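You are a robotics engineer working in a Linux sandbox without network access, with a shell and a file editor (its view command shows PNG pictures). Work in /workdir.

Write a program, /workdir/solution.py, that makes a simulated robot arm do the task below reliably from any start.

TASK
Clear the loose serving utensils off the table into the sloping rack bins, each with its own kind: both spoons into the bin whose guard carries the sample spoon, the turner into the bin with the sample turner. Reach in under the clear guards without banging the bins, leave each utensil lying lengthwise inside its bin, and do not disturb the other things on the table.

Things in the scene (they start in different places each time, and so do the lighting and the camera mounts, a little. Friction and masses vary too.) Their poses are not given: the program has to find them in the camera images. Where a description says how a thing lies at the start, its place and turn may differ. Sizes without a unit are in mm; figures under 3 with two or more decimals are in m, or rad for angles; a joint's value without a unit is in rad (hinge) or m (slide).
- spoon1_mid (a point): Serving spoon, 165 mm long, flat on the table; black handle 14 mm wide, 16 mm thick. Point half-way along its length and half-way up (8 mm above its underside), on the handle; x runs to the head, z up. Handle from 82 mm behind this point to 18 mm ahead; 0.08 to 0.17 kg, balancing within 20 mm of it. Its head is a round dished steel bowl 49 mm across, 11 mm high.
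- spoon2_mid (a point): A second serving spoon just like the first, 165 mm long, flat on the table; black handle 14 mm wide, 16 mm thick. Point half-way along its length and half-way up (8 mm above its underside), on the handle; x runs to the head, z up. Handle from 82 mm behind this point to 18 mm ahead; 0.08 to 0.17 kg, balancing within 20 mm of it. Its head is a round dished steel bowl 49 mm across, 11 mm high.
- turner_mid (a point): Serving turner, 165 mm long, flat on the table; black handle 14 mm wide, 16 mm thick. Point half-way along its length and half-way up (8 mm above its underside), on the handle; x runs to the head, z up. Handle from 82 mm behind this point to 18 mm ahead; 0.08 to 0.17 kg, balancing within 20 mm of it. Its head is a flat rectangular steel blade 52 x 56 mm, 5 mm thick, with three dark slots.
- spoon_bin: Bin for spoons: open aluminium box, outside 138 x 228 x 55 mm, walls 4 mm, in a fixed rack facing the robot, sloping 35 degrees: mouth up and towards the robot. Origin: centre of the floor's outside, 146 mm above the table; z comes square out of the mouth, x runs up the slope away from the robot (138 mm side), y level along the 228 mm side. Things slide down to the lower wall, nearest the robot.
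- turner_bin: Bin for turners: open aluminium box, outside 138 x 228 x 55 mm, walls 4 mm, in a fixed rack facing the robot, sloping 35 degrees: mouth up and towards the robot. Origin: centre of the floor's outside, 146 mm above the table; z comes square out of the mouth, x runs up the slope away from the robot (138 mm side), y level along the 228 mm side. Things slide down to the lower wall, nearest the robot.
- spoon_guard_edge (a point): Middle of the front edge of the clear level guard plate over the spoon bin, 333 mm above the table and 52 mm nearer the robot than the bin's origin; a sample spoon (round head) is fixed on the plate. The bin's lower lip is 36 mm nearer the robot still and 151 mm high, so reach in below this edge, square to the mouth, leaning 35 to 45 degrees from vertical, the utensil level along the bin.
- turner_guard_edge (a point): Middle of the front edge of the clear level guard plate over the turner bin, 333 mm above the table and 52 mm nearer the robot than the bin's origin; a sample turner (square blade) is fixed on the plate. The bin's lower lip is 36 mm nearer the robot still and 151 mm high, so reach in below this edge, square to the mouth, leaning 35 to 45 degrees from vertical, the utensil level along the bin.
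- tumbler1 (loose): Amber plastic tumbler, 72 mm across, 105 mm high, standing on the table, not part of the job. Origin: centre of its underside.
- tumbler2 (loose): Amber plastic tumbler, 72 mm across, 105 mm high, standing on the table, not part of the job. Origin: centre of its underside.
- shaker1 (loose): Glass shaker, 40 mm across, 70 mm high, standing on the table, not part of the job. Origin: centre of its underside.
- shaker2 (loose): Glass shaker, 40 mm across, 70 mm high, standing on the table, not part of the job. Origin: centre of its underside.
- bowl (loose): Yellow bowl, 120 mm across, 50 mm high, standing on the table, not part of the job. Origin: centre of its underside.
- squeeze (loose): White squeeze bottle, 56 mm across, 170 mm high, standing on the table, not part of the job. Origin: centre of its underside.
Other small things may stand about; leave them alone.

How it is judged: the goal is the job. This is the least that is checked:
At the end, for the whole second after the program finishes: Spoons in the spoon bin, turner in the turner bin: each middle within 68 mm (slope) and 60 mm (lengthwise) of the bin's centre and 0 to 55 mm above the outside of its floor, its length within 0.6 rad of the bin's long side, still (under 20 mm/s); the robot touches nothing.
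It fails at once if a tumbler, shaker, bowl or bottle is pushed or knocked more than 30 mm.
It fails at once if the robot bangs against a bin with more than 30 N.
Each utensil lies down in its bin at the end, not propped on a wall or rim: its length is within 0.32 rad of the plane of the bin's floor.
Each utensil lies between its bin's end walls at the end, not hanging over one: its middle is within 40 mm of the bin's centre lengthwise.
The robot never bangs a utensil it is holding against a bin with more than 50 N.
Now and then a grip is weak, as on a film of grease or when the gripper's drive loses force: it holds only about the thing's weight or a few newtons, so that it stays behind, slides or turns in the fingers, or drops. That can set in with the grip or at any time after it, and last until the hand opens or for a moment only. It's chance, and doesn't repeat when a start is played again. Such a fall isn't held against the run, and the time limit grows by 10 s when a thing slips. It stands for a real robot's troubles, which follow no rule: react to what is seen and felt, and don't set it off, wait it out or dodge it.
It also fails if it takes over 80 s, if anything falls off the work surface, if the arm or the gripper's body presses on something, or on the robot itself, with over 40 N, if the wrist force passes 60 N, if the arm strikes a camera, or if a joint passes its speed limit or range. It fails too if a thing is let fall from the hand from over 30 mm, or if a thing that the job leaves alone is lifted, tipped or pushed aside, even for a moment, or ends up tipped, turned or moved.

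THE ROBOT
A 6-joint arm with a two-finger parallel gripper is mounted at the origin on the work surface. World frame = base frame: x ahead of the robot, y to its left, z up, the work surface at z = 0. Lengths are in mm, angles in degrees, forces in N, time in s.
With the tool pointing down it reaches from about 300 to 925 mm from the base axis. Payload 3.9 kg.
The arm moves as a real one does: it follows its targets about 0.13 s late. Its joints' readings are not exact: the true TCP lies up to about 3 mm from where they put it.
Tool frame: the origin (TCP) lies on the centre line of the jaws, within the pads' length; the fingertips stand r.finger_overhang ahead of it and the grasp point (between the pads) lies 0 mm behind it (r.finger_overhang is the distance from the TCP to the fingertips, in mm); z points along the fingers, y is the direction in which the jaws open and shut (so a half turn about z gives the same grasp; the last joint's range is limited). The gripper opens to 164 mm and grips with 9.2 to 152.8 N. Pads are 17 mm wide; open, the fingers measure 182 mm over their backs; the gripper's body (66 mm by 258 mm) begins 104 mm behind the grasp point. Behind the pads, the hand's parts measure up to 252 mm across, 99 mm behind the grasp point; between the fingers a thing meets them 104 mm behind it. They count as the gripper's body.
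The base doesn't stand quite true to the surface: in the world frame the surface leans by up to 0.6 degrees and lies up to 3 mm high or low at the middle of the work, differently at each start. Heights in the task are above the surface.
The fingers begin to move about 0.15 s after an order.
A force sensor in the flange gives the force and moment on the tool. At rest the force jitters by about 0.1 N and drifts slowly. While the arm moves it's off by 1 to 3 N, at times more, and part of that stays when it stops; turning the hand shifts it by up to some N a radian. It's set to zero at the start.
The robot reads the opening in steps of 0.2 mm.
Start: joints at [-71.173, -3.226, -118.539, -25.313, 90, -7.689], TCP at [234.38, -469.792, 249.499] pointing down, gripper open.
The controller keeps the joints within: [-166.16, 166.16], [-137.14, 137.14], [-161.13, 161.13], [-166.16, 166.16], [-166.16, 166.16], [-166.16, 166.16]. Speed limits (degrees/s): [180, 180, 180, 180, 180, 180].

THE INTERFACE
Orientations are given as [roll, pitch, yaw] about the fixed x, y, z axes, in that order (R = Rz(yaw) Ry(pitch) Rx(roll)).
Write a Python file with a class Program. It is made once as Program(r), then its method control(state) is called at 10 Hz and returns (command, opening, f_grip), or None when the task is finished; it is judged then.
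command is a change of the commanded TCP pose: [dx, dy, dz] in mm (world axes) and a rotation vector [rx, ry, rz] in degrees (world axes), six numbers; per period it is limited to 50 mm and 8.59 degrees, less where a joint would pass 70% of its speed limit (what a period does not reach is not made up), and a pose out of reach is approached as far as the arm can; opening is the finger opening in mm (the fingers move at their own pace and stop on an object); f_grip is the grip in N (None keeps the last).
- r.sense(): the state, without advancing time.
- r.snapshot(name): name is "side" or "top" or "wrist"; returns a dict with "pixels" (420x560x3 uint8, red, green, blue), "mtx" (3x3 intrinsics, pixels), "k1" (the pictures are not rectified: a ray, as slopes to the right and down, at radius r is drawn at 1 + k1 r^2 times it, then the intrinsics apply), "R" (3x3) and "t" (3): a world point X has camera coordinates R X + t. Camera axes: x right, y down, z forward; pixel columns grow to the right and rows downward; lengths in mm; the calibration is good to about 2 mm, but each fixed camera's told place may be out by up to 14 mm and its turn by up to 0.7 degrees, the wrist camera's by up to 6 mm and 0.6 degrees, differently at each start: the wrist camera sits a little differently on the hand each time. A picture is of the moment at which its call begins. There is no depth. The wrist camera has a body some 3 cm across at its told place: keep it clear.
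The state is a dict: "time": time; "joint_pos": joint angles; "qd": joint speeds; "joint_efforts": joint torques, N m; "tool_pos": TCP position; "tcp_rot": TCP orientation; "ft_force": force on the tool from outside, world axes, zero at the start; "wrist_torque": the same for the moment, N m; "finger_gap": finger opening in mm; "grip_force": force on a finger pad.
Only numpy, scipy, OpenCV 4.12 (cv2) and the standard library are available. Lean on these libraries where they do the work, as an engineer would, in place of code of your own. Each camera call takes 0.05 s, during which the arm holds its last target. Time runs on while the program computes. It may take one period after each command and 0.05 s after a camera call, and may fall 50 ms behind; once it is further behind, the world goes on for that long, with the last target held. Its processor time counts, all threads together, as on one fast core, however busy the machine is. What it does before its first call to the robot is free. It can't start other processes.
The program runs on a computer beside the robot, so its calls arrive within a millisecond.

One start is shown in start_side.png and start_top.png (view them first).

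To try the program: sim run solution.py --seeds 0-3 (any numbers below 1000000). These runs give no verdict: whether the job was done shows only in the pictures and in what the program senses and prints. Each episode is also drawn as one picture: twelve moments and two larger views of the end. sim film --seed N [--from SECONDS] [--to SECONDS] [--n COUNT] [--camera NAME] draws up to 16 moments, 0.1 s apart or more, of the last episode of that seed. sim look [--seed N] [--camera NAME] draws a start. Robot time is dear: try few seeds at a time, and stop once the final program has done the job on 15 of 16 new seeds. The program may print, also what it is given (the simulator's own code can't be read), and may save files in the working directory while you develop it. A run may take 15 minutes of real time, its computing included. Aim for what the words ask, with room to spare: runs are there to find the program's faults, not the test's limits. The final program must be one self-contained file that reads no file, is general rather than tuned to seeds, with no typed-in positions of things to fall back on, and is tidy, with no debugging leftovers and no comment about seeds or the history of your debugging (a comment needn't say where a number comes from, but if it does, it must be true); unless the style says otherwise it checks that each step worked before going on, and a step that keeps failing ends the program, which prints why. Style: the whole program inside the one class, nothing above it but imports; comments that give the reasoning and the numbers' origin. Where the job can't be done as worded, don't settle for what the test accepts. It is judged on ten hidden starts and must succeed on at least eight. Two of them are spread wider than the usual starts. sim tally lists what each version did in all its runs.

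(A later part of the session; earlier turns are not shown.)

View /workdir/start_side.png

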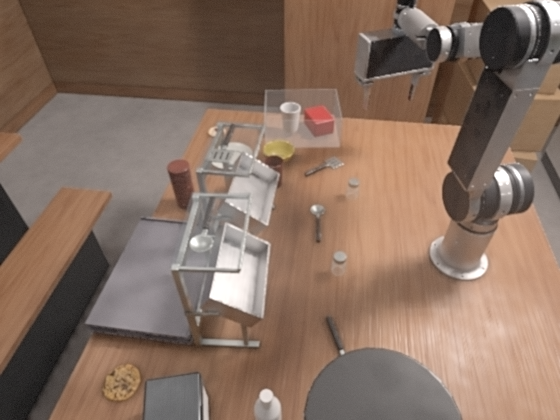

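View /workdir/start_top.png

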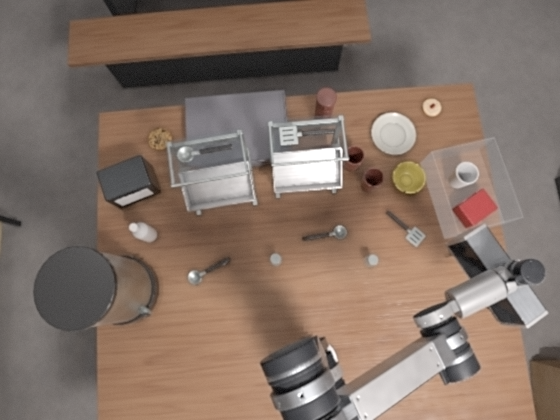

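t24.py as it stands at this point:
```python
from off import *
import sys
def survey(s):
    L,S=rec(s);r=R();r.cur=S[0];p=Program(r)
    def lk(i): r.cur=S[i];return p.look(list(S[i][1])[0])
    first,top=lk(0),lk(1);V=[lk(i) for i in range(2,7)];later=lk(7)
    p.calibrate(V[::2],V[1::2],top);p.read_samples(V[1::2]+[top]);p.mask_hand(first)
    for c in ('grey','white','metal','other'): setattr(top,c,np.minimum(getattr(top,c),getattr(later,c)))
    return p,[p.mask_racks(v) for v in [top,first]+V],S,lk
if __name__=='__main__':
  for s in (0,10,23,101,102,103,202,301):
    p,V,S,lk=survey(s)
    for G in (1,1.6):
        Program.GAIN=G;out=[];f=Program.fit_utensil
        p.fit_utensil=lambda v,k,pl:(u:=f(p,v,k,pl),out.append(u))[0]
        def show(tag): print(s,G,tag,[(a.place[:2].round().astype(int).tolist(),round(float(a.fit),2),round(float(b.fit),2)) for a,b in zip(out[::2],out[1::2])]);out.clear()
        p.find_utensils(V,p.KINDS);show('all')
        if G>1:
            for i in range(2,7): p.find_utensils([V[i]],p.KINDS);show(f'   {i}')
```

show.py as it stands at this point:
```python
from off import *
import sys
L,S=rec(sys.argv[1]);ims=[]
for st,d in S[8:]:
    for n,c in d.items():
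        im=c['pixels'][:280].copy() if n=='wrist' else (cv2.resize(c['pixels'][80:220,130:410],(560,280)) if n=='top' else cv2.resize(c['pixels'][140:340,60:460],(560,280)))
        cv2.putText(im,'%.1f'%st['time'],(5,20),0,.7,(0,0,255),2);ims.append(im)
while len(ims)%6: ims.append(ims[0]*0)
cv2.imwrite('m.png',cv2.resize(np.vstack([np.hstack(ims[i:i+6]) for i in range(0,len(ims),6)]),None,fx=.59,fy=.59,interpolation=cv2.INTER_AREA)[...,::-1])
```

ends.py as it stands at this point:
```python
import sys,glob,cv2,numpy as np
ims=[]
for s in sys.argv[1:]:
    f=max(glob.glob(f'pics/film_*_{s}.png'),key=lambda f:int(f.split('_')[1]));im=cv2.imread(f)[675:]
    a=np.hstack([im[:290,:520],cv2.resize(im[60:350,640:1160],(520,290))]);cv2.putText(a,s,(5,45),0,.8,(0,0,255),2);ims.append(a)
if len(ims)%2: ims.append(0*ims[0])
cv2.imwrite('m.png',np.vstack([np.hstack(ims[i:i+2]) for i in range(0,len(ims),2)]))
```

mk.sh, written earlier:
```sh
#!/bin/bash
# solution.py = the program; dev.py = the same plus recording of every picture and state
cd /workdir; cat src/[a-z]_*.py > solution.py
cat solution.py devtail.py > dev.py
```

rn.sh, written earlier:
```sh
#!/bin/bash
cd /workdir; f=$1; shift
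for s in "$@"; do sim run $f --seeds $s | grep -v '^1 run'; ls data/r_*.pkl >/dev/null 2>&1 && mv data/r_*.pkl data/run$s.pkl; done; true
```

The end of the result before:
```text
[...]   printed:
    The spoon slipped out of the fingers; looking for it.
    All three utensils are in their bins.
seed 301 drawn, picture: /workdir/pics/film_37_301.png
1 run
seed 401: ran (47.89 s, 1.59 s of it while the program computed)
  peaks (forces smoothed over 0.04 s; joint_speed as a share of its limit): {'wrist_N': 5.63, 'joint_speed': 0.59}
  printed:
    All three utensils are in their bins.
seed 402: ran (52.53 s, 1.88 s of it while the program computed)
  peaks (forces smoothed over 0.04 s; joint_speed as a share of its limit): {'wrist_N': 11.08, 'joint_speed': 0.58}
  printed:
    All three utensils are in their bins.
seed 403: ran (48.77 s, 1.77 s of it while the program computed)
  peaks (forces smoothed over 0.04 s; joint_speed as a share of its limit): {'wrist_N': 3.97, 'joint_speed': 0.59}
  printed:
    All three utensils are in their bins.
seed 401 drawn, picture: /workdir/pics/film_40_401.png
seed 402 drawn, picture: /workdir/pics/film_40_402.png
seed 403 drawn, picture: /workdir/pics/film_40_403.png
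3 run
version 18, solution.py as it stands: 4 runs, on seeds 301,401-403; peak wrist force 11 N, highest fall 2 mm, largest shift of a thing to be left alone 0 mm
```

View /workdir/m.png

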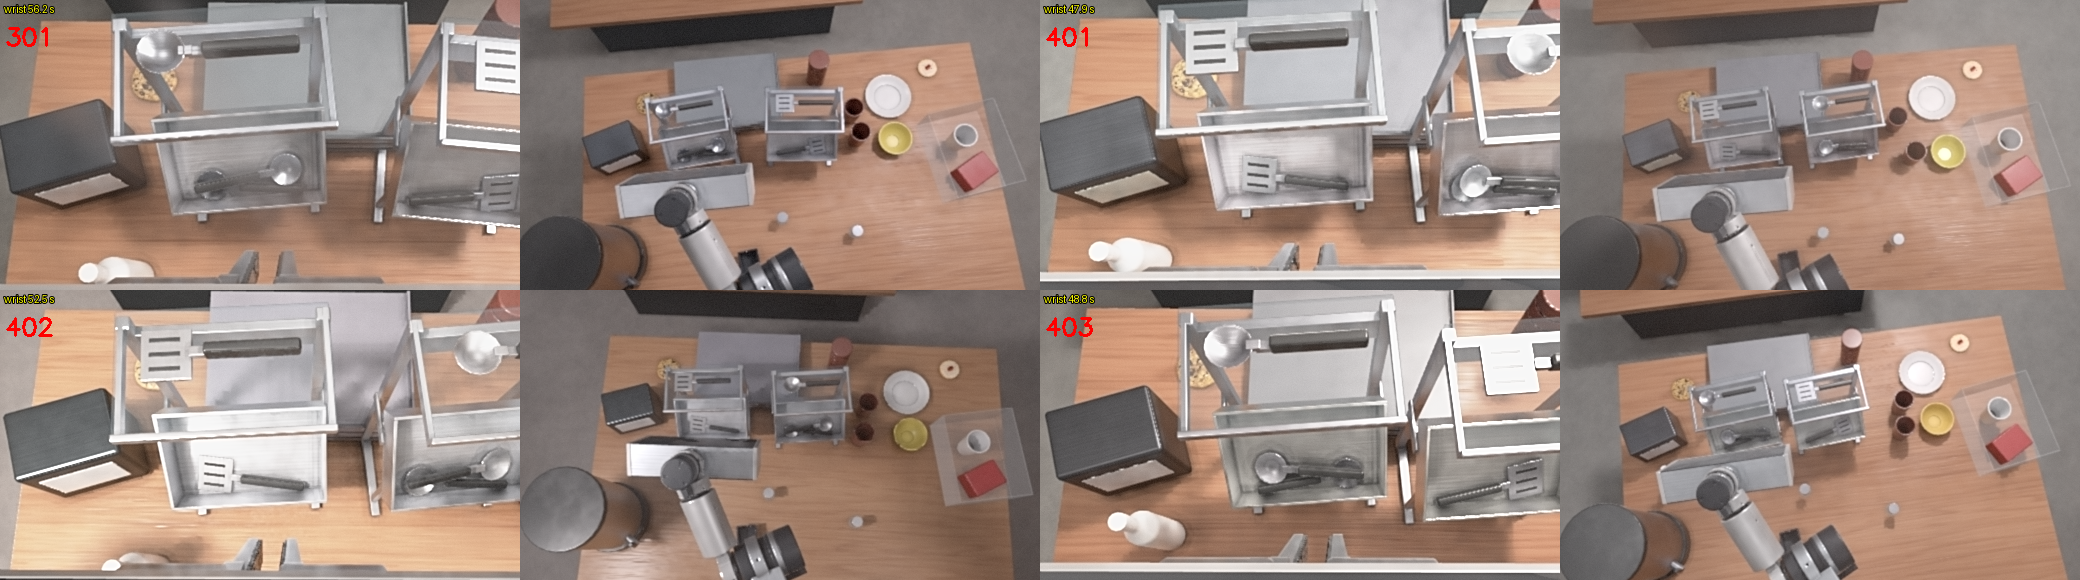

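```bash
cd /workdir && cat > t26.py <<'E'
from t24 import *
ims=[]
for s in (101,102,103,202,301,0):
    p,V,S,lk=survey(s);f=p.post;o=[];p.post=lambda *a:(o.append([int(x) for x in a[:3]]),f(*a))[1];p.map_table(V);print(s,o)
    top=V[0];im=cv2.resize(cv2.remap(S[1][1]['top']['pixels'],p.lens['top'],None,2)[...,::-1],None,fx=1.3,fy=1.3)
    P=p.obstacles();P=P[P[:,2]<20]
    for q in p.project(p.camera(top),P[:,:3]): cv2.circle(im,tuple((q*1.3).astype(int).tolist()),1,(0,255,0),-1)
    ims.append(im[120:480])
cv2.imwrite('m.png',np.vstack([np.hstack(ims[i:i+2]) for i in (0,2,4)]))
E
python3 t26.py; sed -n '/-- handling/,$p' solution.py
```

View /workdir/m.png

```text
101 [[376, 51, 20], [343, -212, 20], [701, -264, 36], [604, -211, 36], [643, -418, 60], [468, 509, 28], [568, -605, 28], [802, -395, 86]]
102 [[352, 67, 20], [364, -226, 20], [853, -525, 20], [643, -240, 36], [258, 167, 36], [639, -383, 60], [469, 479, 28], [667, 616, 28], [803, -393, 86]]
103 [[362, 99, 20], [346, -220, 20], [760, -233, 36], [653, -225, 36], [615, -394, 60], [503, 524, 28], [804, -392, 86]]
202 [[387, 104, 20], [357, -192, 20], [708, -222, 36], [586, -243, 36], [635, -399, 60], [496, 489, 28], [339, 674, 28], [804, -393, 86]]
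301 [[317, -197, 20], [386, 48, 20], [739, -238, 36], [256, 167, 36], [651, -243, 36], [629, -380, 60], [475, 504, 28], [804, -392, 86]]
0 [[358, -230, 20], [350, 103, 20], [753, -225, 36], [574, -225, 36], [629, -402, 60], [483, 520, 28], [802, -393, 86]]
    # ------------------------------------------------------------------ handling

    def pad(self, held):
        """The point, in the tool frame, at which the pads pinch the handle."""
        return np.array([0, 0, (self.grip_height(held.pitch) - 8) / np.cos(np.radians(held.pitch))])

    def seat_match(self, held):
        """Take a picture. Returns two functions of a seat (the utensil's frame in the tool
        frame): how well it agrees with the picture, and what share of it would be in sight."""
        view = self.mask_racks(self.look("wrist"))
        points, grey = self.utensil_pattern(held.kind)
        P = self.camera(view, view.tool)
        return (lambda seat: self.likeness([view], [P], self.apply(seat, points), grey),
                lambda seat: self.sample(view.seen, self.project(P @ seat, points)).mean())

    def grip_handle(self, thing, hold):
        """Shut the jaws gently and measure how the handle has come to lie between them: it may
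        slide as it swings round, and the corners of pitched pads may leave it a little askew."""
        yield from self.jaws(0, 20)
        self.grip = self.GRIP
        yield from self.wait(1)
        held = self.seated(thing, hold, self.pose)
        match, square = self.seat_match(held)[0], held.seat

        def seat(slide, skew):
            return square @ self.flat(hold.along, 0, skew) @ self.flat(slide - hold.along, 0, 0)

        rough = max(itertools.product(range(-18, 19, 6), range(-9, 10, 3)), key=lambda p: match(seat(*p)))
        fine = itertools.product(rough[0] + np.arange(-4, 5, 2), rough[1] + np.arange(-2, 3))
        slide, held.skew = max(fine, key=lambda p: match(seat(*p)))
        if match(seat(slide, held.skew)) < 0.6:  # the picture is no help
            slide, held.skew = 0, 0
        held.seat = seat(slide, held.skew)
        thing.place = self.lying(held, self.pose)
        return held

    def take(self, thing, hold, path):
        """Look again from close by, come down and grip. False if that has to be planned anew."""
        self.opening = hold.opening
        yield from self.go(*path)
        yield from self.settle()
        views, expected = [self.mask_racks(self.look("wrist"))], thing.place
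        seen = self.fit_utensil(views, thing.kind, expected)
        for slide in (-20, 20) if seen.fit < 0.75 else ():  # it may have been nudged lengthwise
            guess = np.r_[self.apply(self.flat(*expected), (slide, 0, 0))[:2], expected[2]]
            other = self.fit_utensil(views, thing.kind, guess)
            if other.fit > seen.fit + 0.1:
                seen = other
        if seen.fit < 0.5:
            print(f"The {thing.kind} is not where it was seen; looking for it.")
            self.loose = [u for u in self.loose if u is not thing]
            yield from self.search()
            return False
        thing.place, points = seen.place, self.obstacles(but=thing)
        pose = self.grip_pose(thing.place, hold)
        moved = abs(pose - self.grip_pose(expected, hold)).max()
        if moved > 10 or self.hold_room(thing, hold, points) < -3:
            print(f"The {thing.kind} lies differently than thought; planning again.")
            return False
        # The table is very stiff (about 23 N per mm), so the last 5 mm are crept.
        rise = self.hover(pose) - pose
        down = pose + 0.7 * rise, pose + 0.1 * rise, pose
        if not (yield from self.move(*down, speed=(100, 100, 20), feel=6)):
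            if self.here()[2] > pose[2] + 6:
                print(f"A finger came down on the {thing.kind} or beside it; trying again.")
                yield from self.go(self.hover(pose), speed=150)
                return False
            yield from self.go(np.r_[pose[:2], self.here()[2] + 1.5, pose[3:]])
        held = yield from self.grip_handle(thing, hold)
        square = self.pose + (0, 0, 0, 0, 0, held.skew)
        if abs(held.skew) > 3 and self.pose_room(square, 20, points)[0] >= -2:
            yield from self.jaws(20, 20)
            yield from self.go(square)
            held = yield from self.grip_handle(thing, hold)
        # A good grip is as wide as the handle (14 mm) and firm.
        if not 11 < self.state["finger_gap"] < 18 or self.state["grip_force"] < 12:
            print(f"The grip on the {thing.kind} is not good; trying again.")
            yield from self.let_go(hold.opening)
            return False
        self.held = held
        self.loose = [u for u in self.loose if u is not thing]
        return True

    def let_go(self, opening):
        """Release a utensil that lies on the table, and back off."""
        self.held = None
        yield from self.jaws(opening, 20)
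        yield from self.go(self.hover(self.pose), speed=200)

    def leave(self):
        """Let go of the held utensil on the table, noting where it lies."""
        self.loose.append(SimpleNamespace(kind=self.held.kind, place=self.lying(self.held, self.pose)))
        yield from self.let_go(30)

    def shift(self):
        """Move the held utensil into the open, from where it can be taken properly."""
        way = self.way_to_open_table(self.pose, self.held, self.obstacles())
        if way:
            yield from self.go(*way[0], speed=[80] + [250] * (len(way[0]) - 1))
            yield from self.move(way[1], speed=40, feel=6)
        yield from self.leave()

    def lay_down(self, seat, swing):
        """Put down a utensil that has swung in the fingers: land its low end, then, gripping
        lightly, lower the hand on an arc about that end so that it comes to lie flat."""
        held, points = self.held, self.obstacles()
        hanging = SimpleNamespace(kind=held.kind, seat=seat)
        rest = np.r_[self.pose[:2], self.grip_height(held.pitch) + 2, 0, held.pitch, self.pose[5]]
        R = self.axes(rest)[0]
        ends = (self.apply(seat, [(-82.5, 0, 8), (82.5, 0, 8)]) - self.pad(held)) @ R.T
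        low = ends[ends[:, 2].argmin()]
        length = np.linalg.norm(low)
        away = np.sign(swing) * np.array([np.cos(np.radians(rest[5])), np.sin(np.radians(rest[5]))])
        arc = np.array([np.r_[away * length * (np.cos(a) - 1), length * np.sin(a), 0, 0, 0]
                        for a in np.linspace(np.radians(abs(swing)), 0, 5)])
        arc = np.vstack([arc[0] + (0, 0, 30, 0, 0, 0), arc])
        offsets = itertools.product(range(-60, -241, -30), range(-240, 241, 40))
        for dx, dy in sorted(offsets, key=lambda offset: np.hypot(*offset)):
            spot = rest + (dx, dy, 0, 0, 0, 0)
            poses, swept = spot + arc, spot + arc * (1, 1, 0, 1, 1, 1)
            if self.pose_room(np.vstack([poses, swept]), 40, points, held).min() >= 10:
                path = self.route(self.pose, poses[0], 14, points, hanging)
                if path is not None:
                    break
        else:
            raise self.Trouble("there is no room to put down a utensil that has turned in the fingers")
        yield from self.go(*path, speed=300)
        self.grip = 10
        yield from self.move(*poses[1:], speed=70, feel=20)
        if self.pose[2] > rest[2] + 15:
            raise self.Trouble("a utensil that turned in the fingers will not lie down")
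        yield from self.leave()

    def refine_rack(self, rack, lean):
        """Fit the rack again from inside its mouth, where the arm's own errors are those that
        will hold at the release. This view says little about depth, so that is hardly moved."""
        view, model = self.look("wrist"), self.rack_outline()
        P, leaning = self.camera(view) @ rack.frame, self.rigid((0, -np.radians(lean), 0))

        def change(p):
            return self.rigid((0, 0, np.radians(p[3])), self.apply(leaning, p[:3]))

        p, good = self.fit_outlines(np.zeros(4), np.zeros(4), np.array([2.5, 2.5, 0.6, 0.3]),
                                    lambda p: [(view, P @ change(p), model, True)], (7, 5, 3))
        if good[0] >= 20 and abs(p[:3]).max() < 7:
            rack.frame, rack.heading = rack.frame @ change(p), rack.heading + p[3]

    def still_level(self):
        """Check by the wrist camera that the utensil has not swung about the jaws' axis, as it
        does in a weak grip. If it has, put it down to be taken afresh."""
        yield from self.settle()
        held = self.held
        (match, in_sight), pad = self.seat_match(held), self.pad(held)

        def seat(swing, skew):
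            return (self.rigid((0, np.radians(swing), 0), pad) @ self.rigid((0, 0, np.radians(skew)))
                    @ self.rigid(shift=-pad) @ held.seat)

        fits = {p: match(seat(*p)) for p in itertools.product(range(-90, 91, 6), (-4, -2, 0, 2, 4))}
        # A seat that shows only a stub of handle fits too easily, so it counts for less.
        share = {swing: in_sight(seat(swing, 0)) for swing in range(-90, 91, 6)}
        best = max(fits, key=lambda p: fits[p] * min(share[p[0]] / share[0], 1) ** 0.3)
        level = max(fit for (swing, _), fit in fits.items() if abs(swing) <= 6)
        # With only the handle in sight, swings of up to 50 degrees fit within 0.1 of each other,
        # so it takes a clearly better fit, and better still each time, to spend 8 s on one.
        # What is missed is left to the light grip and the force guard in reach_in.
        if fits[best] - level < 0.15 + 0.1 * self.swings:
            return True
        self.swings += 1
        print(f"The {held.kind} has swung about {abs(best[0])} degrees in the fingers; putting it down.")
        yield from self.lay_down(seat(*best), best[0])
        return False

    def reach_in(self, rack, side, lean):
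        """From in front of the bin to the release pose. False if something stops it on the way."""
        # A second spoon is let go 4 mm sooner, as the first lies just below it.
        early = 4.0 * (self.held.kind in self.stowed)
        mouth = self.entry_path(rack, self.held, side, lean)[0][1:4]
        if not (yield from self.move(*mouth, speed=150, feel=12)):
            return False
        yield from self.settle()
        self.refine_rack(rack, lean)
        entry = self.entry_path(rack, self.held, side, lean, early)[0]
        # A lighter grip lets the utensil give way should it touch the wall or the floor.
        self.grip = 30
        yield from self.move(*entry[4:], speed=(45, 35), feel=7)
        yield from self.wait(2)
        self.check_held()
        # Stopped within the last 18 mm, it is well below the lip and rests on something.
        return np.linalg.norm(self.pose[:3] - entry[-1, :3]) < 18

    def stow(self):
        """Carry the held utensil to its bin and leave it there, unless it has to be put down."""
        held, start = self.held, self.pose + (0, 0, 25, 0, 0, 0)
        way, rack = self.way_to_bin(start, held, self.obstacles()), self.rack_for(held.kind)
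        if way is None:
            yield from self.shift()
            return
        side, lean, path = way
        yield from self.go(start, *path, speed=[120] + [400] * len(path))
        if not (yield from self.still_level()):
            return
        try:
            released = yield from self.reach_in(rack, side, lean)
        except self.Slip:
            # Dropped beyond the lip, it is in the bin already; the last look will tell if not.
            released = self.apply(np.linalg.inv(rack.frame), self.here())[0] > -80
            print(f"The {held.kind} slipped out at the bin's mouth.")
        if released and self.held:
            self.held = None
            yield from self.jaws(22, 20)  # 4 mm a side is all the lip allows
            yield from self.wait(4)  # while the handle rolls off the lower finger
        self.grip = self.GRIP
        entry = self.entry_path(rack, held, side, lean)[0]
        way_out = [pose for pose in entry[-2::-1] if pose[2] > self.pose[2] + 2] or [path[-1]]
        yield from self.go(*way_out, speed=([60, 100] + [220] * 3)[-len(way_out):])
        if released:
            self.stowed.append(held.kind)
        elif self.held is None:
            raise self.Slip
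        elif (yield from self.still_level()):
            yield from self.lay_down(held.seat, 0)

    # ------------------------------------------------------------------ the job

    def visit(self, lookout):
        """Go to a lookout with the hand empty and take a picture."""
        self.opening = 14
        path = self.route(self.pose, lookout, 60, self.obstacles())
        if path is None:  # too near something to plan from: straight up, then across
            path = [np.r_[self.pose[:2], 400, self.pose[3:]], lookout]
        yield from self.go(*path)
        yield from self.settle()
        return self.look("wrist")

    def search(self):
        """Look for the missing utensils, from as many lookouts as it takes to be sure of them."""
        lookouts, views, found = list(self.LOOKOUTS), [], []
        while lookouts and len(found) < len(self.missing()):
            # The lookouts that face the racks show less of the table, so they come later.
            lookouts.sort(key=lambda pose: np.linalg.norm(pose[:2] - self.pose[:2]) + 15 * pose[4])
            views.append(self.mask_racks((yield from self.visit(lookouts.pop(0)))))
            found = self.find_utensils(views, self.missing(), 0.72 if lookouts else 0.6)
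        self.loose += found

    def missing(self):
        """The kinds of the utensils that are neither in their bins nor known on the table."""
        known = self.stowed + [u.kind for u in self.loose]
        return list((Counter(self.KINDS) - Counter(known)).elements())

    def inspect(self):
        """Look into both bins and over the table in front of them. Whatever has bounced out
        is to be done again; a bin in which no handle lies lengthwise ends the job."""
        views, empty = [], []
        stations = zip(self.LOOKOUTS[1::2], self.racks, self.empty_bins)
        for lookout, rack, before in sorted(stations, key=lambda s: abs(s[0][1] - self.pose[1])):
            view = yield from self.visit(lookout)
            if not self.handle_lies_in(rack, before, view):
                empty.append(rack.kind)
            views.append(self.mask_racks(view))
        self.loose = self.find_utensils(views, self.KINDS, 0.72)
        for thing in self.loose:
            self.stowed.remove(thing.kind)
        if empty and not self.loose:
            raise self.Trouble(f"no {empty[0]} can be seen lying lengthwise in its bin")

    def run(self):
        """The whole job, one order per period."""
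        try:
            yield from self.survey()
            for _ in range(12):  # three utensils, and up to nine retries
                if not self.loose and self.missing():
                    yield from self.search()
                    if not self.loose:
                        raise self.Trouble(f"a {self.missing()[0]} is nowhere to be seen on the table")
                if not self.loose:
                    if self.state["time"] > 73:  # the last look takes 5 of the 80 s
                        print("All three utensils were put in their bins; no time is left to look.")
                        return
                    yield from self.inspect()
                    if not self.loose:
                        print("All three utensils are in their bins.")
                        return
                thing, hold, path, direct = self.choose()
                try:
                    if (yield from self.take(thing, hold, path)):
                        yield from (self.stow() if direct else self.shift())
                except self.Slip:
                    print(f"The {thing.kind} slipped out of the fingers; looking for it.")
                    yield from self.search()
            raise self.Trouble("too many attempts have failed")
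        except self.Trouble as trouble:
            print(f"Stopped: {trouble}.")
```

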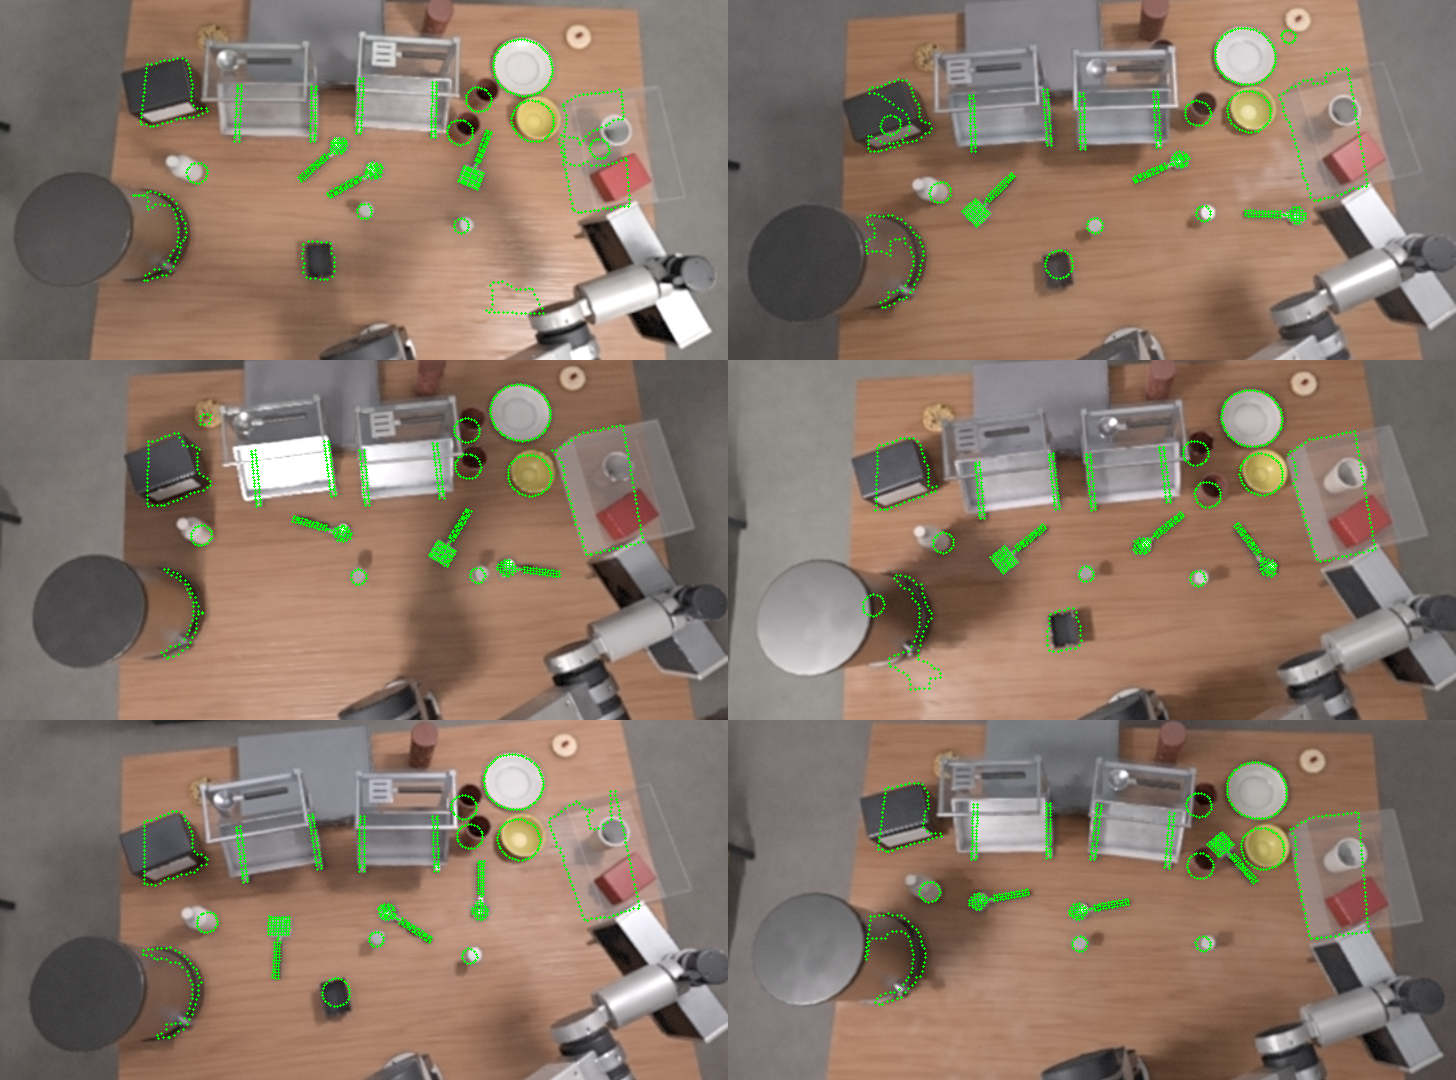

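```bash
cd /workdir && python3 - <<'E'
def edit(f,*pairs):
    s=open(f).read()
    for a,b in pairs:
        assert s.count(a)==1,(f,a,s.count(a))
        s=s.replace(a,b)
    open(f,'w').write(s)
f='src/g_task.py';s=open(f).read()
a=s.index("        try:\n            released");b=s.index("    # ------------------------------------------------------------------ the job")
s=s[:a]+'''        try:
            arrived = yield from self.reach_in(rack, side, lean)
        except self.Slip:
            arrived = False
        self.held = None  # nothing that befalls the utensil now may cut short the way out
        if arrived:
            yield from self.jaws(22, 20)  # 4 mm a side is all the lip allows
            yield from self.wait(4)  # while the handle rolls off the lower finger
        self.grip = self.GRIP
        entry = self.entry_path(rack, held, side, lean)[0]
        way_out = [pose for pose in entry[-2::-1] if pose[2] > self.pose[2] + 2] or [path[-1]]
        yield from self.go(*way_out, speed=([60, 100] + [220] * 3)[-len(way_out):])
        if arrived:
            self.stowed.append(held.kind)
        elif self.state["finger_gap"] > 6:
            print(f"The {held.kind} met something on its way into the bin; putting it down.")
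            self.held = held
            if (yield from self.still_level()):
                yield from self.lay_down(held.seat, 0)
        else:
            print(f"The {held.kind} slipped out at the bin's mouth; looking for it.")
            yield from self.search()
            if held.kind in self.missing():
                print("It is not on the table, so it is taken to have fallen into the bin.")
                self.stowed.append(held.kind)

'''+s[b:]
s=s.replace("# three utensils, and up to nine retries","# three utensils, the last look and eight retries")
open(f,'w').write(s)
E
./mk.sh; cat dev.py > sw.py; cat >> sw.py <<'E'
_Dev = Program
class Program(_Dev):
    n = 0; k = 0; o = 0
    def choose(s, trim=0.0):
        a = super().choose(trim); s.n += 1
        print(round(s.state['time'],1), a[0].kind, a[0].place)
        return (*a[:3], False) if s.n == 1 else a
    def control(s, st):
        c = super().control(st)
        if c and s.held is not None and s.k < 2 and abs(s.pose[3]) > (10, 40)[s.k] and not s.o:
            s.k += 1; s.o = 3; print('open', round(st['time'],1))
        if c and s.o:
            s.o -= 1
            return c[0], 18, 60
        return c
E
./rn.sh sw.py 103; python3 show.py 103
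```

View /workdir/m.png

```text
seed 103: ran (64.03 s, 5.68 s of it while the program computed)
  peaks (forces smoothed over 0.04 s; joint_speed as a share of its limit): {'wrist_N': 4.2, 'joint_speed': 0.59}
  printed:
    5.5 spoon [ 350.8  -357.76   79.5 ]
    12.7 spoon [ 326.05 -360.74   80.24]
    open 17.8
    The spoon slipped out at the bin's mouth; looking for it.
    It is not on the table, so it is taken to have fallen into the bin.
    26.4 turner [ 458.86 -165.27  143.99]
    open 34.5
    The turner slipped out at the bin's mouth; looking for it.
    It is not on the table, so it is taken to have fallen into the bin.
    44.8 spoon [504.27 192.33 249.97]
    All three utensils are in their bins.
seed 103 drawn, picture: /workdir/pics/film_41_103.png
```

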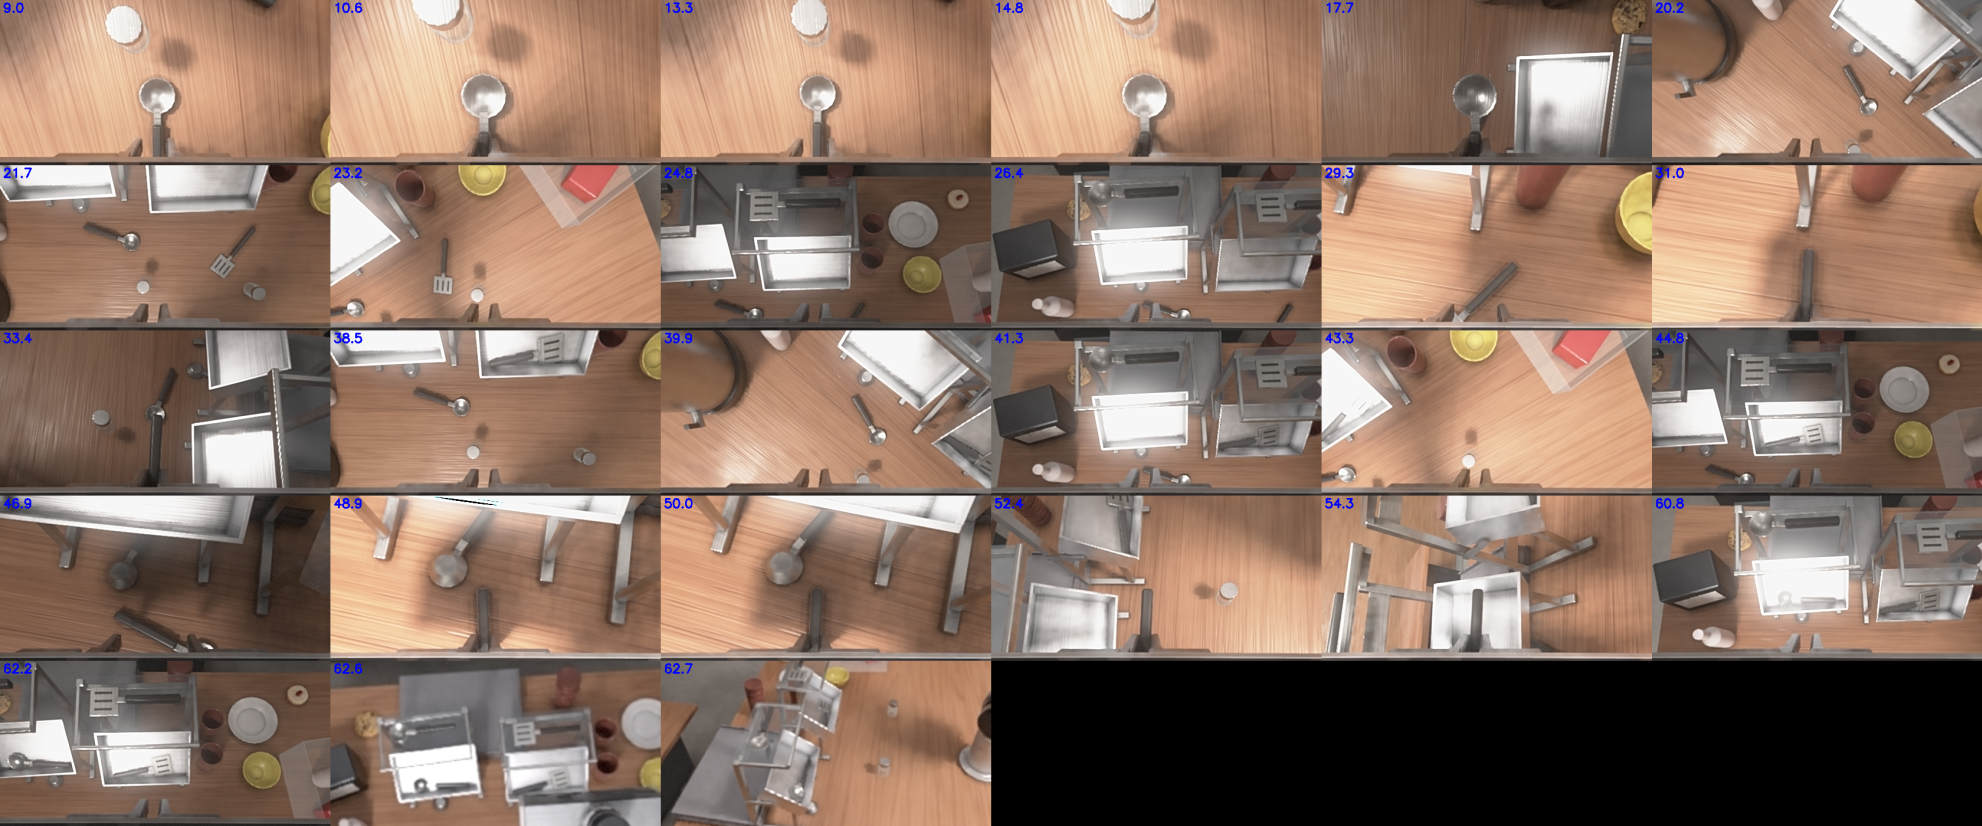

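```bash
cd /workdir && python3 - <<'E'
f='src/g_task.py';s=open(f).read()
a='print("All three utensils are in their bins.")';assert a in s
s=s.replace(a,'print("Done: handles lie lengthwise in both bins, and none is seen on the table.")')
a='print("It is not on the table, so it is taken to have fallen into the bin.")';assert a in s
s=s.replace(a,'print("It is not on the open table: it fell into the bin, or under it out of reach.")')
a='print("All three utensils were put in their bins; no time is left to look.")';assert a in s
s=s.replace(a,'print("All three utensils went to their bins; no time is left to look.")')
open(f,'w').write(s)
E
./mk.sh; awk 'length>112{print FNR": "length}' solution.py; sim run solution.py --seeds 501-504; python3 ends.py 501 502 503 504; sim tally | tail -1
```

View /workdir/m.png

```text
seed 501: ran (49.63 s, 1.72 s of it while the program computed)
  peaks (forces smoothed over 0.04 s; joint_speed as a share of its limit): {'wrist_N': 9.53, 'joint_speed': 0.59}
  printed:
    Done: handles lie lengthwise in both bins, and none is seen on the table.
seed 502: ran (63.29 s, 5.44 s of it while the program computed)
  peaks (forces smoothed over 0.04 s; joint_speed as a share of its limit): {'wrist_N': 4.45, 'joint_speed': 0.58}
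  printed:
    The turner slipped out of the fingers; looking for it.
    Done: handles lie lengthwise in both bins, and none is seen on the table.
seed 503: ran (50.48 s, 1.68 s of it while the program computed)
  peaks (forces smoothed over 0.04 s; joint_speed as a share of its limit): {'wrist_N': 4.14, 'joint_speed': 0.59}
  printed:
    Done: handles lie lengthwise in both bins, and none is seen on the table.
seed 504: ran (55.62 s, 2.22 s of it while the program computed)
  peaks (forces smoothed over 0.04 s; joint_speed as a share of its limit): {'wrist_N': 4.19, 'joint_speed': 0.59}
  printed:
    Done: handles lie lengthwise in both bins, and none is seen on the table.
seed 501 drawn, picture: /workdir/pics/film_45_501.png
seed 502 drawn, picture: /workdir/pics/film_45_502.png
seed 503 drawn, picture: /workdir/pics/film_45_503.png
seed 504 drawn, picture: /workdir/pics/film_45_504.png
4 run
version 20, solution.py as it stands: 4 runs, on seeds 501-504; peak wrist force 10 N, highest fall 2 mm, largest shift of a thing to be left alone 0 mm
```

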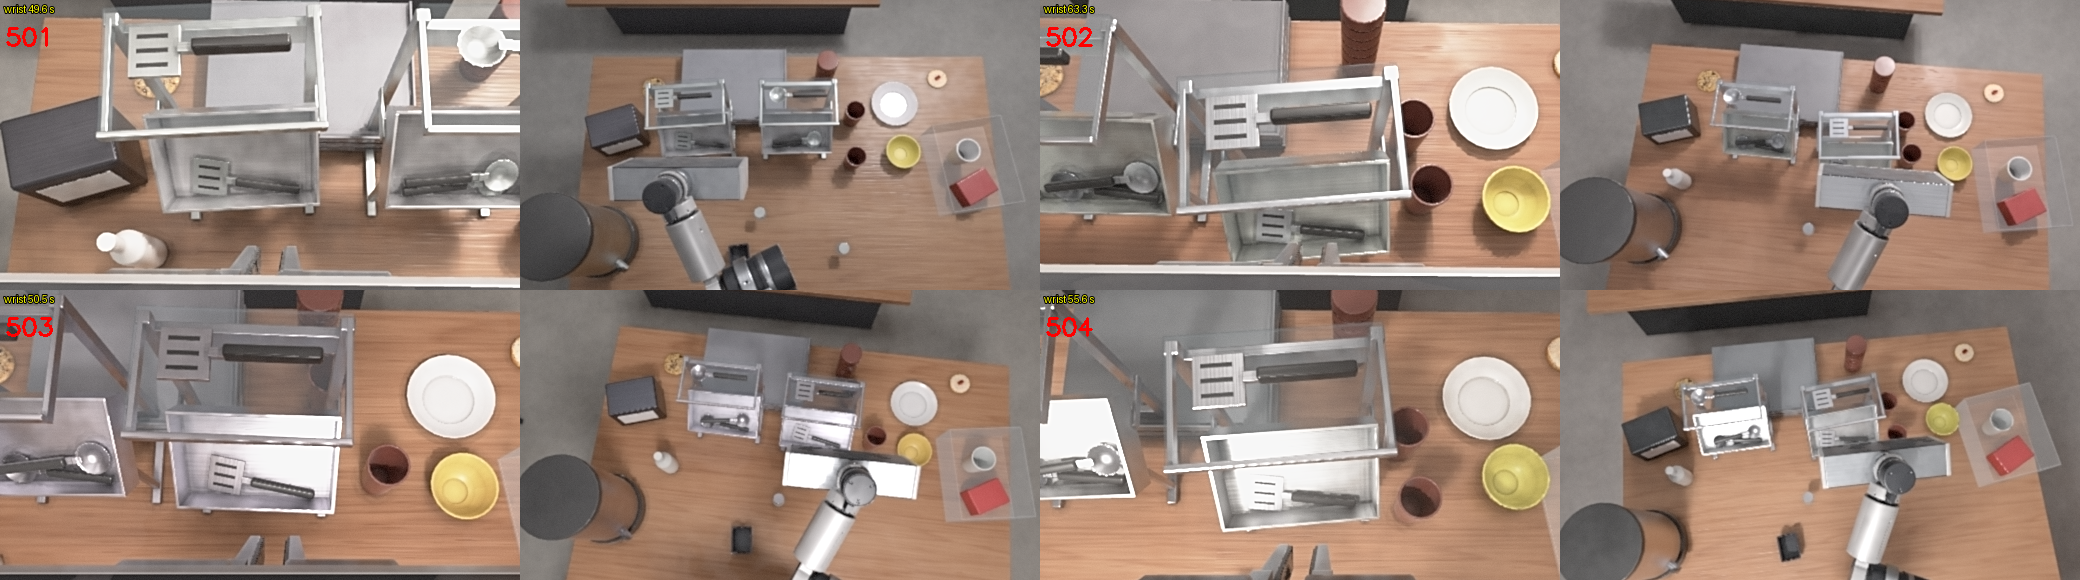

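```bash
cd /workdir && sim run solution.py --seeds 505-510 | grep -v drawn; python3 ends.py 505 506 507 508 509 510; sim tally | tail -1
```

View /workdir/m.png

```text
seed 505: ran (49.83 s, 1.83 s of it while the program computed)
  peaks (forces smoothed over 0.04 s; joint_speed as a share of its limit): {'wrist_N': 4.59, 'joint_speed': 0.58}
  printed:
    Done: handles lie lengthwise in both bins, and none is seen on the table.
seed 506: ran (52.35 s, 1.85 s of it while the program computed)
  peaks (forces smoothed over 0.04 s; joint_speed as a share of its limit): {'wrist_N': 5.43, 'joint_speed': 0.59}
  printed:
    Done: handles lie lengthwise in both bins, and none is seen on the table.
seed 507: ran (53.02 s, 1.62 s of it while the program computed)
  peaks (forces smoothed over 0.04 s; joint_speed as a share of its limit): {'wrist_N': 5.22, 'joint_speed': 0.59}
  printed:
    Done: handles lie lengthwise in both bins, and none is seen on the table.
seed 508: ran (51.38 s, 1.78 s of it while the program computed)
  peaks (forces smoothed over 0.04 s; joint_speed as a share of its limit): {'wrist_N': 4.25, 'joint_speed': 0.59}
  printed:
    Done: handles lie lengthwise in both bins, and none is seen on the table.
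seed 509: ran (33.43 s, 2.33 s of it while the program computed)
  peaks (forces smoothed over 0.04 s; joint_speed as a share of its limit): {'wrist_N': 6.43, 'joint_speed': 0.57}
  printed:
    Stopped: no utensil can be taken to its bin without touching something else.
seed 510: ran (60.05 s, 2.3 s of it while the program computed)
  peaks (forces smoothed over 0.04 s; joint_speed as a share of its limit): {'wrist_N': 4.1, 'joint_speed': 0.58}
  printed:
    The turner slipped out of the fingers; looking for it.
    The grip on the spoon is not good; trying again.
    Done: handles lie lengthwise in both bins, and none is seen on the table.
6 run
version 20, solution.py as it stands: 10 runs, on seeds 501-510; peak wrist force 10 N, highest fall 2 mm, largest shift of a thing to be left alone 0 mm
```

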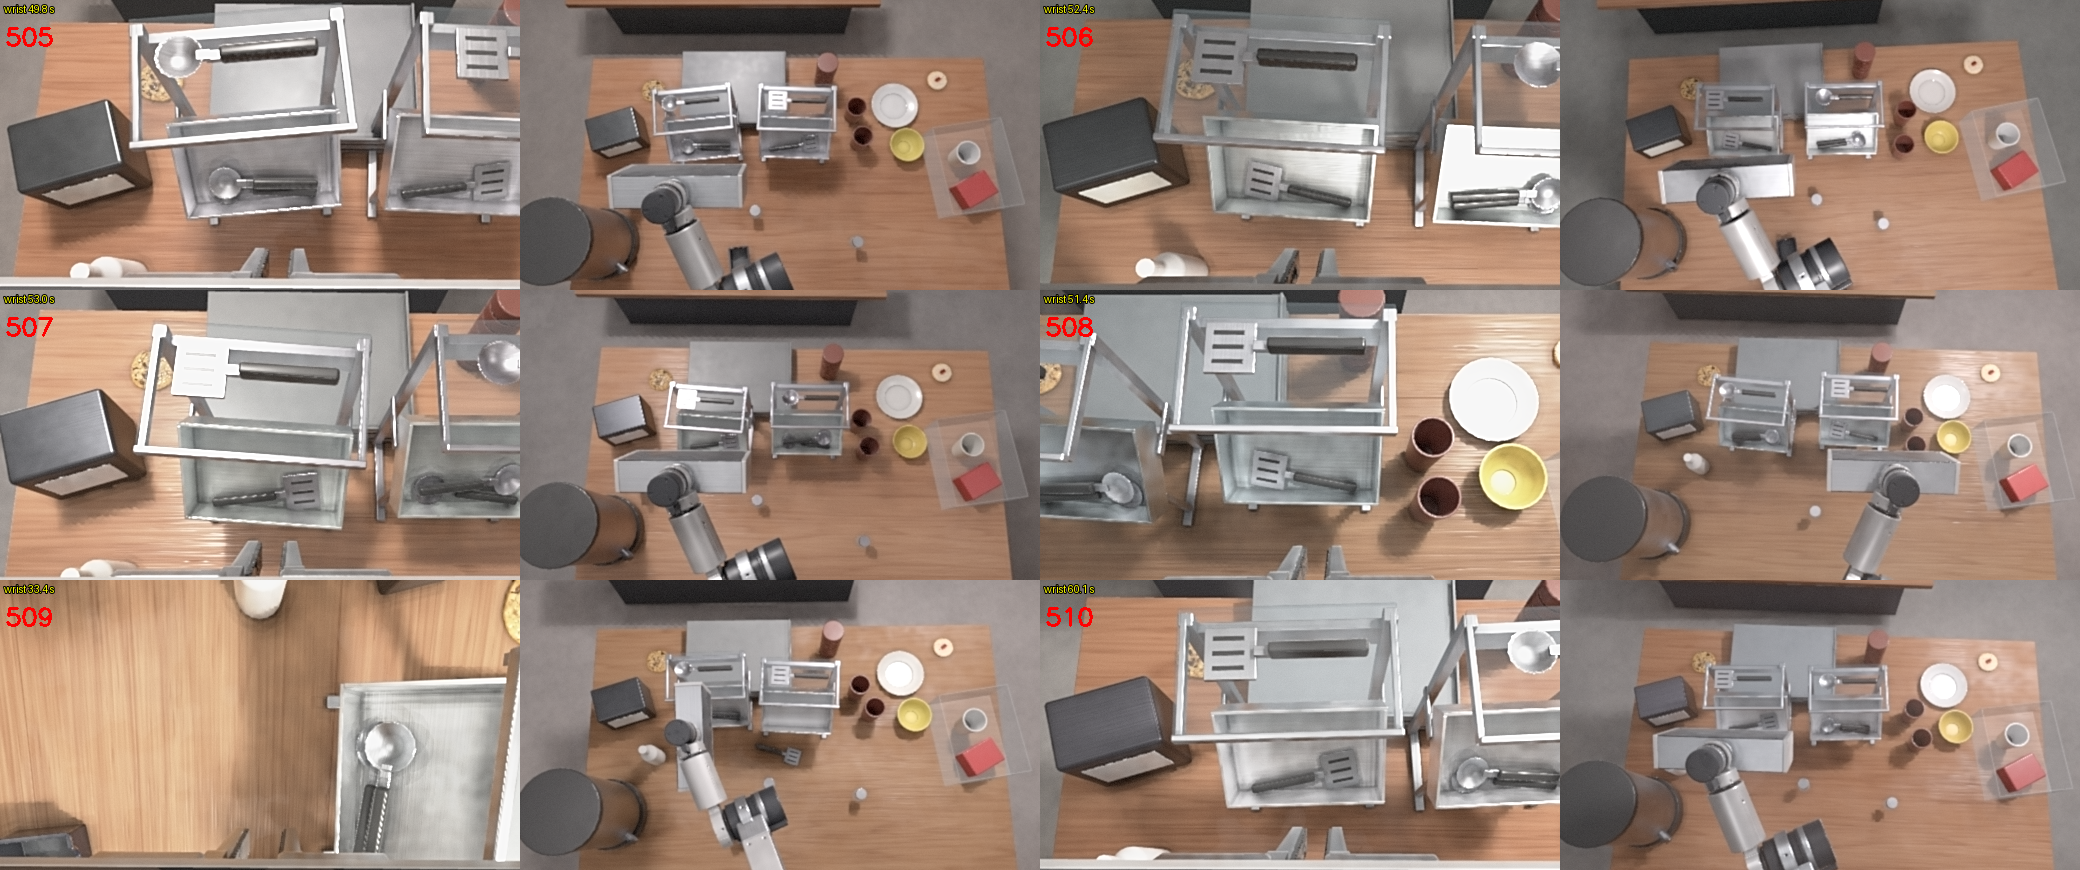

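```bash
cd /workdir && cat dev.py > sw.py; cat >> sw.py <<'E'
_Dev = Program
class Program(_Dev):
    def choose(s, trim=0.0): raise s.Trouble('survey only')
E
./rn.sh sw.py 509 | head -1; cat > t27.py <<'E'
from t24 import *
p,V,S,lk=survey(509);p.map_table(V);p.pose=p.LOOKOUTS[-1]
for r in p.racks: r.pitches=p.pitch_costs(r.kind);print(r.kind,r.frame[:2,3],r.heading,r.pitches)
print(p.loose)
pickle.dump((p.fixed,p.loose,[vars(r) for r in p.racks],p.table),open('data/sc509.pkl','wb'))
th=[u for u in p.loose if u.kind=='turner'][0];p.loose=[th]
for trim in (0,5):
    p.trim=trim;H=list(p.holds(th,{q:0 for q in p.PITCHES},p.obstacles(but=th)));print(trim,len(H),[[round(v) for v in vars(h).values()] for h in H[:8]])
top=V[0];im=cv2.resize(cv2.remap(S[1][1]['top']['pixels'],p.lens['top'],None,2)[...,::-1],None,fx=2.5,fy=2.5)
P=p.obstacles();P=P[P[:,2]<20]
for q in p.project(p.camera(top),P[:,:3]): cv2.circle(im,tuple((q*2.5).astype(int).tolist()),1,(0,255,0),-1)
cv2.imwrite('m.png',im[200:900])
E
python3 t27.py
```

View /workdir/m.png

```text
seed 509: ran (7.94 s, 0.94 s of it while the program computed)
turner [640.25  -3.28] -3.3062351830403434 {-12: np.float64(5.166914744877548), 12: np.float64(5.166914744877548), -22: np.float64(3.4611500807989497), 22: np.float64(3.4611500807989497), -32: np.float64(2.543750217610397), 32: np.float64(2.543750217610397)}
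spoon [663.2  268.54] 1.760781943580047 {0: 0.0, -12: 0.3, 12: 0.3, -22: 0.55, 22: 0.55, -32: np.float64(2.543750217610397), 32: np.float64(2.543750217610397)}
[namespace(kind='turner', place=array([516.24,  64.36, 252.35]), fit=np.float64(0.8910903879775574)), namespace(kind='spoon', place=array([ 496.25, -245.16,   49.51]), fit=np.float64(0.8716383553902783)), namespace(kind='spoon', place=array([370.71, 291.12,  92.35]), fit=np.float64(0.8613076031109329))]
0 0 []
5 0 []
```

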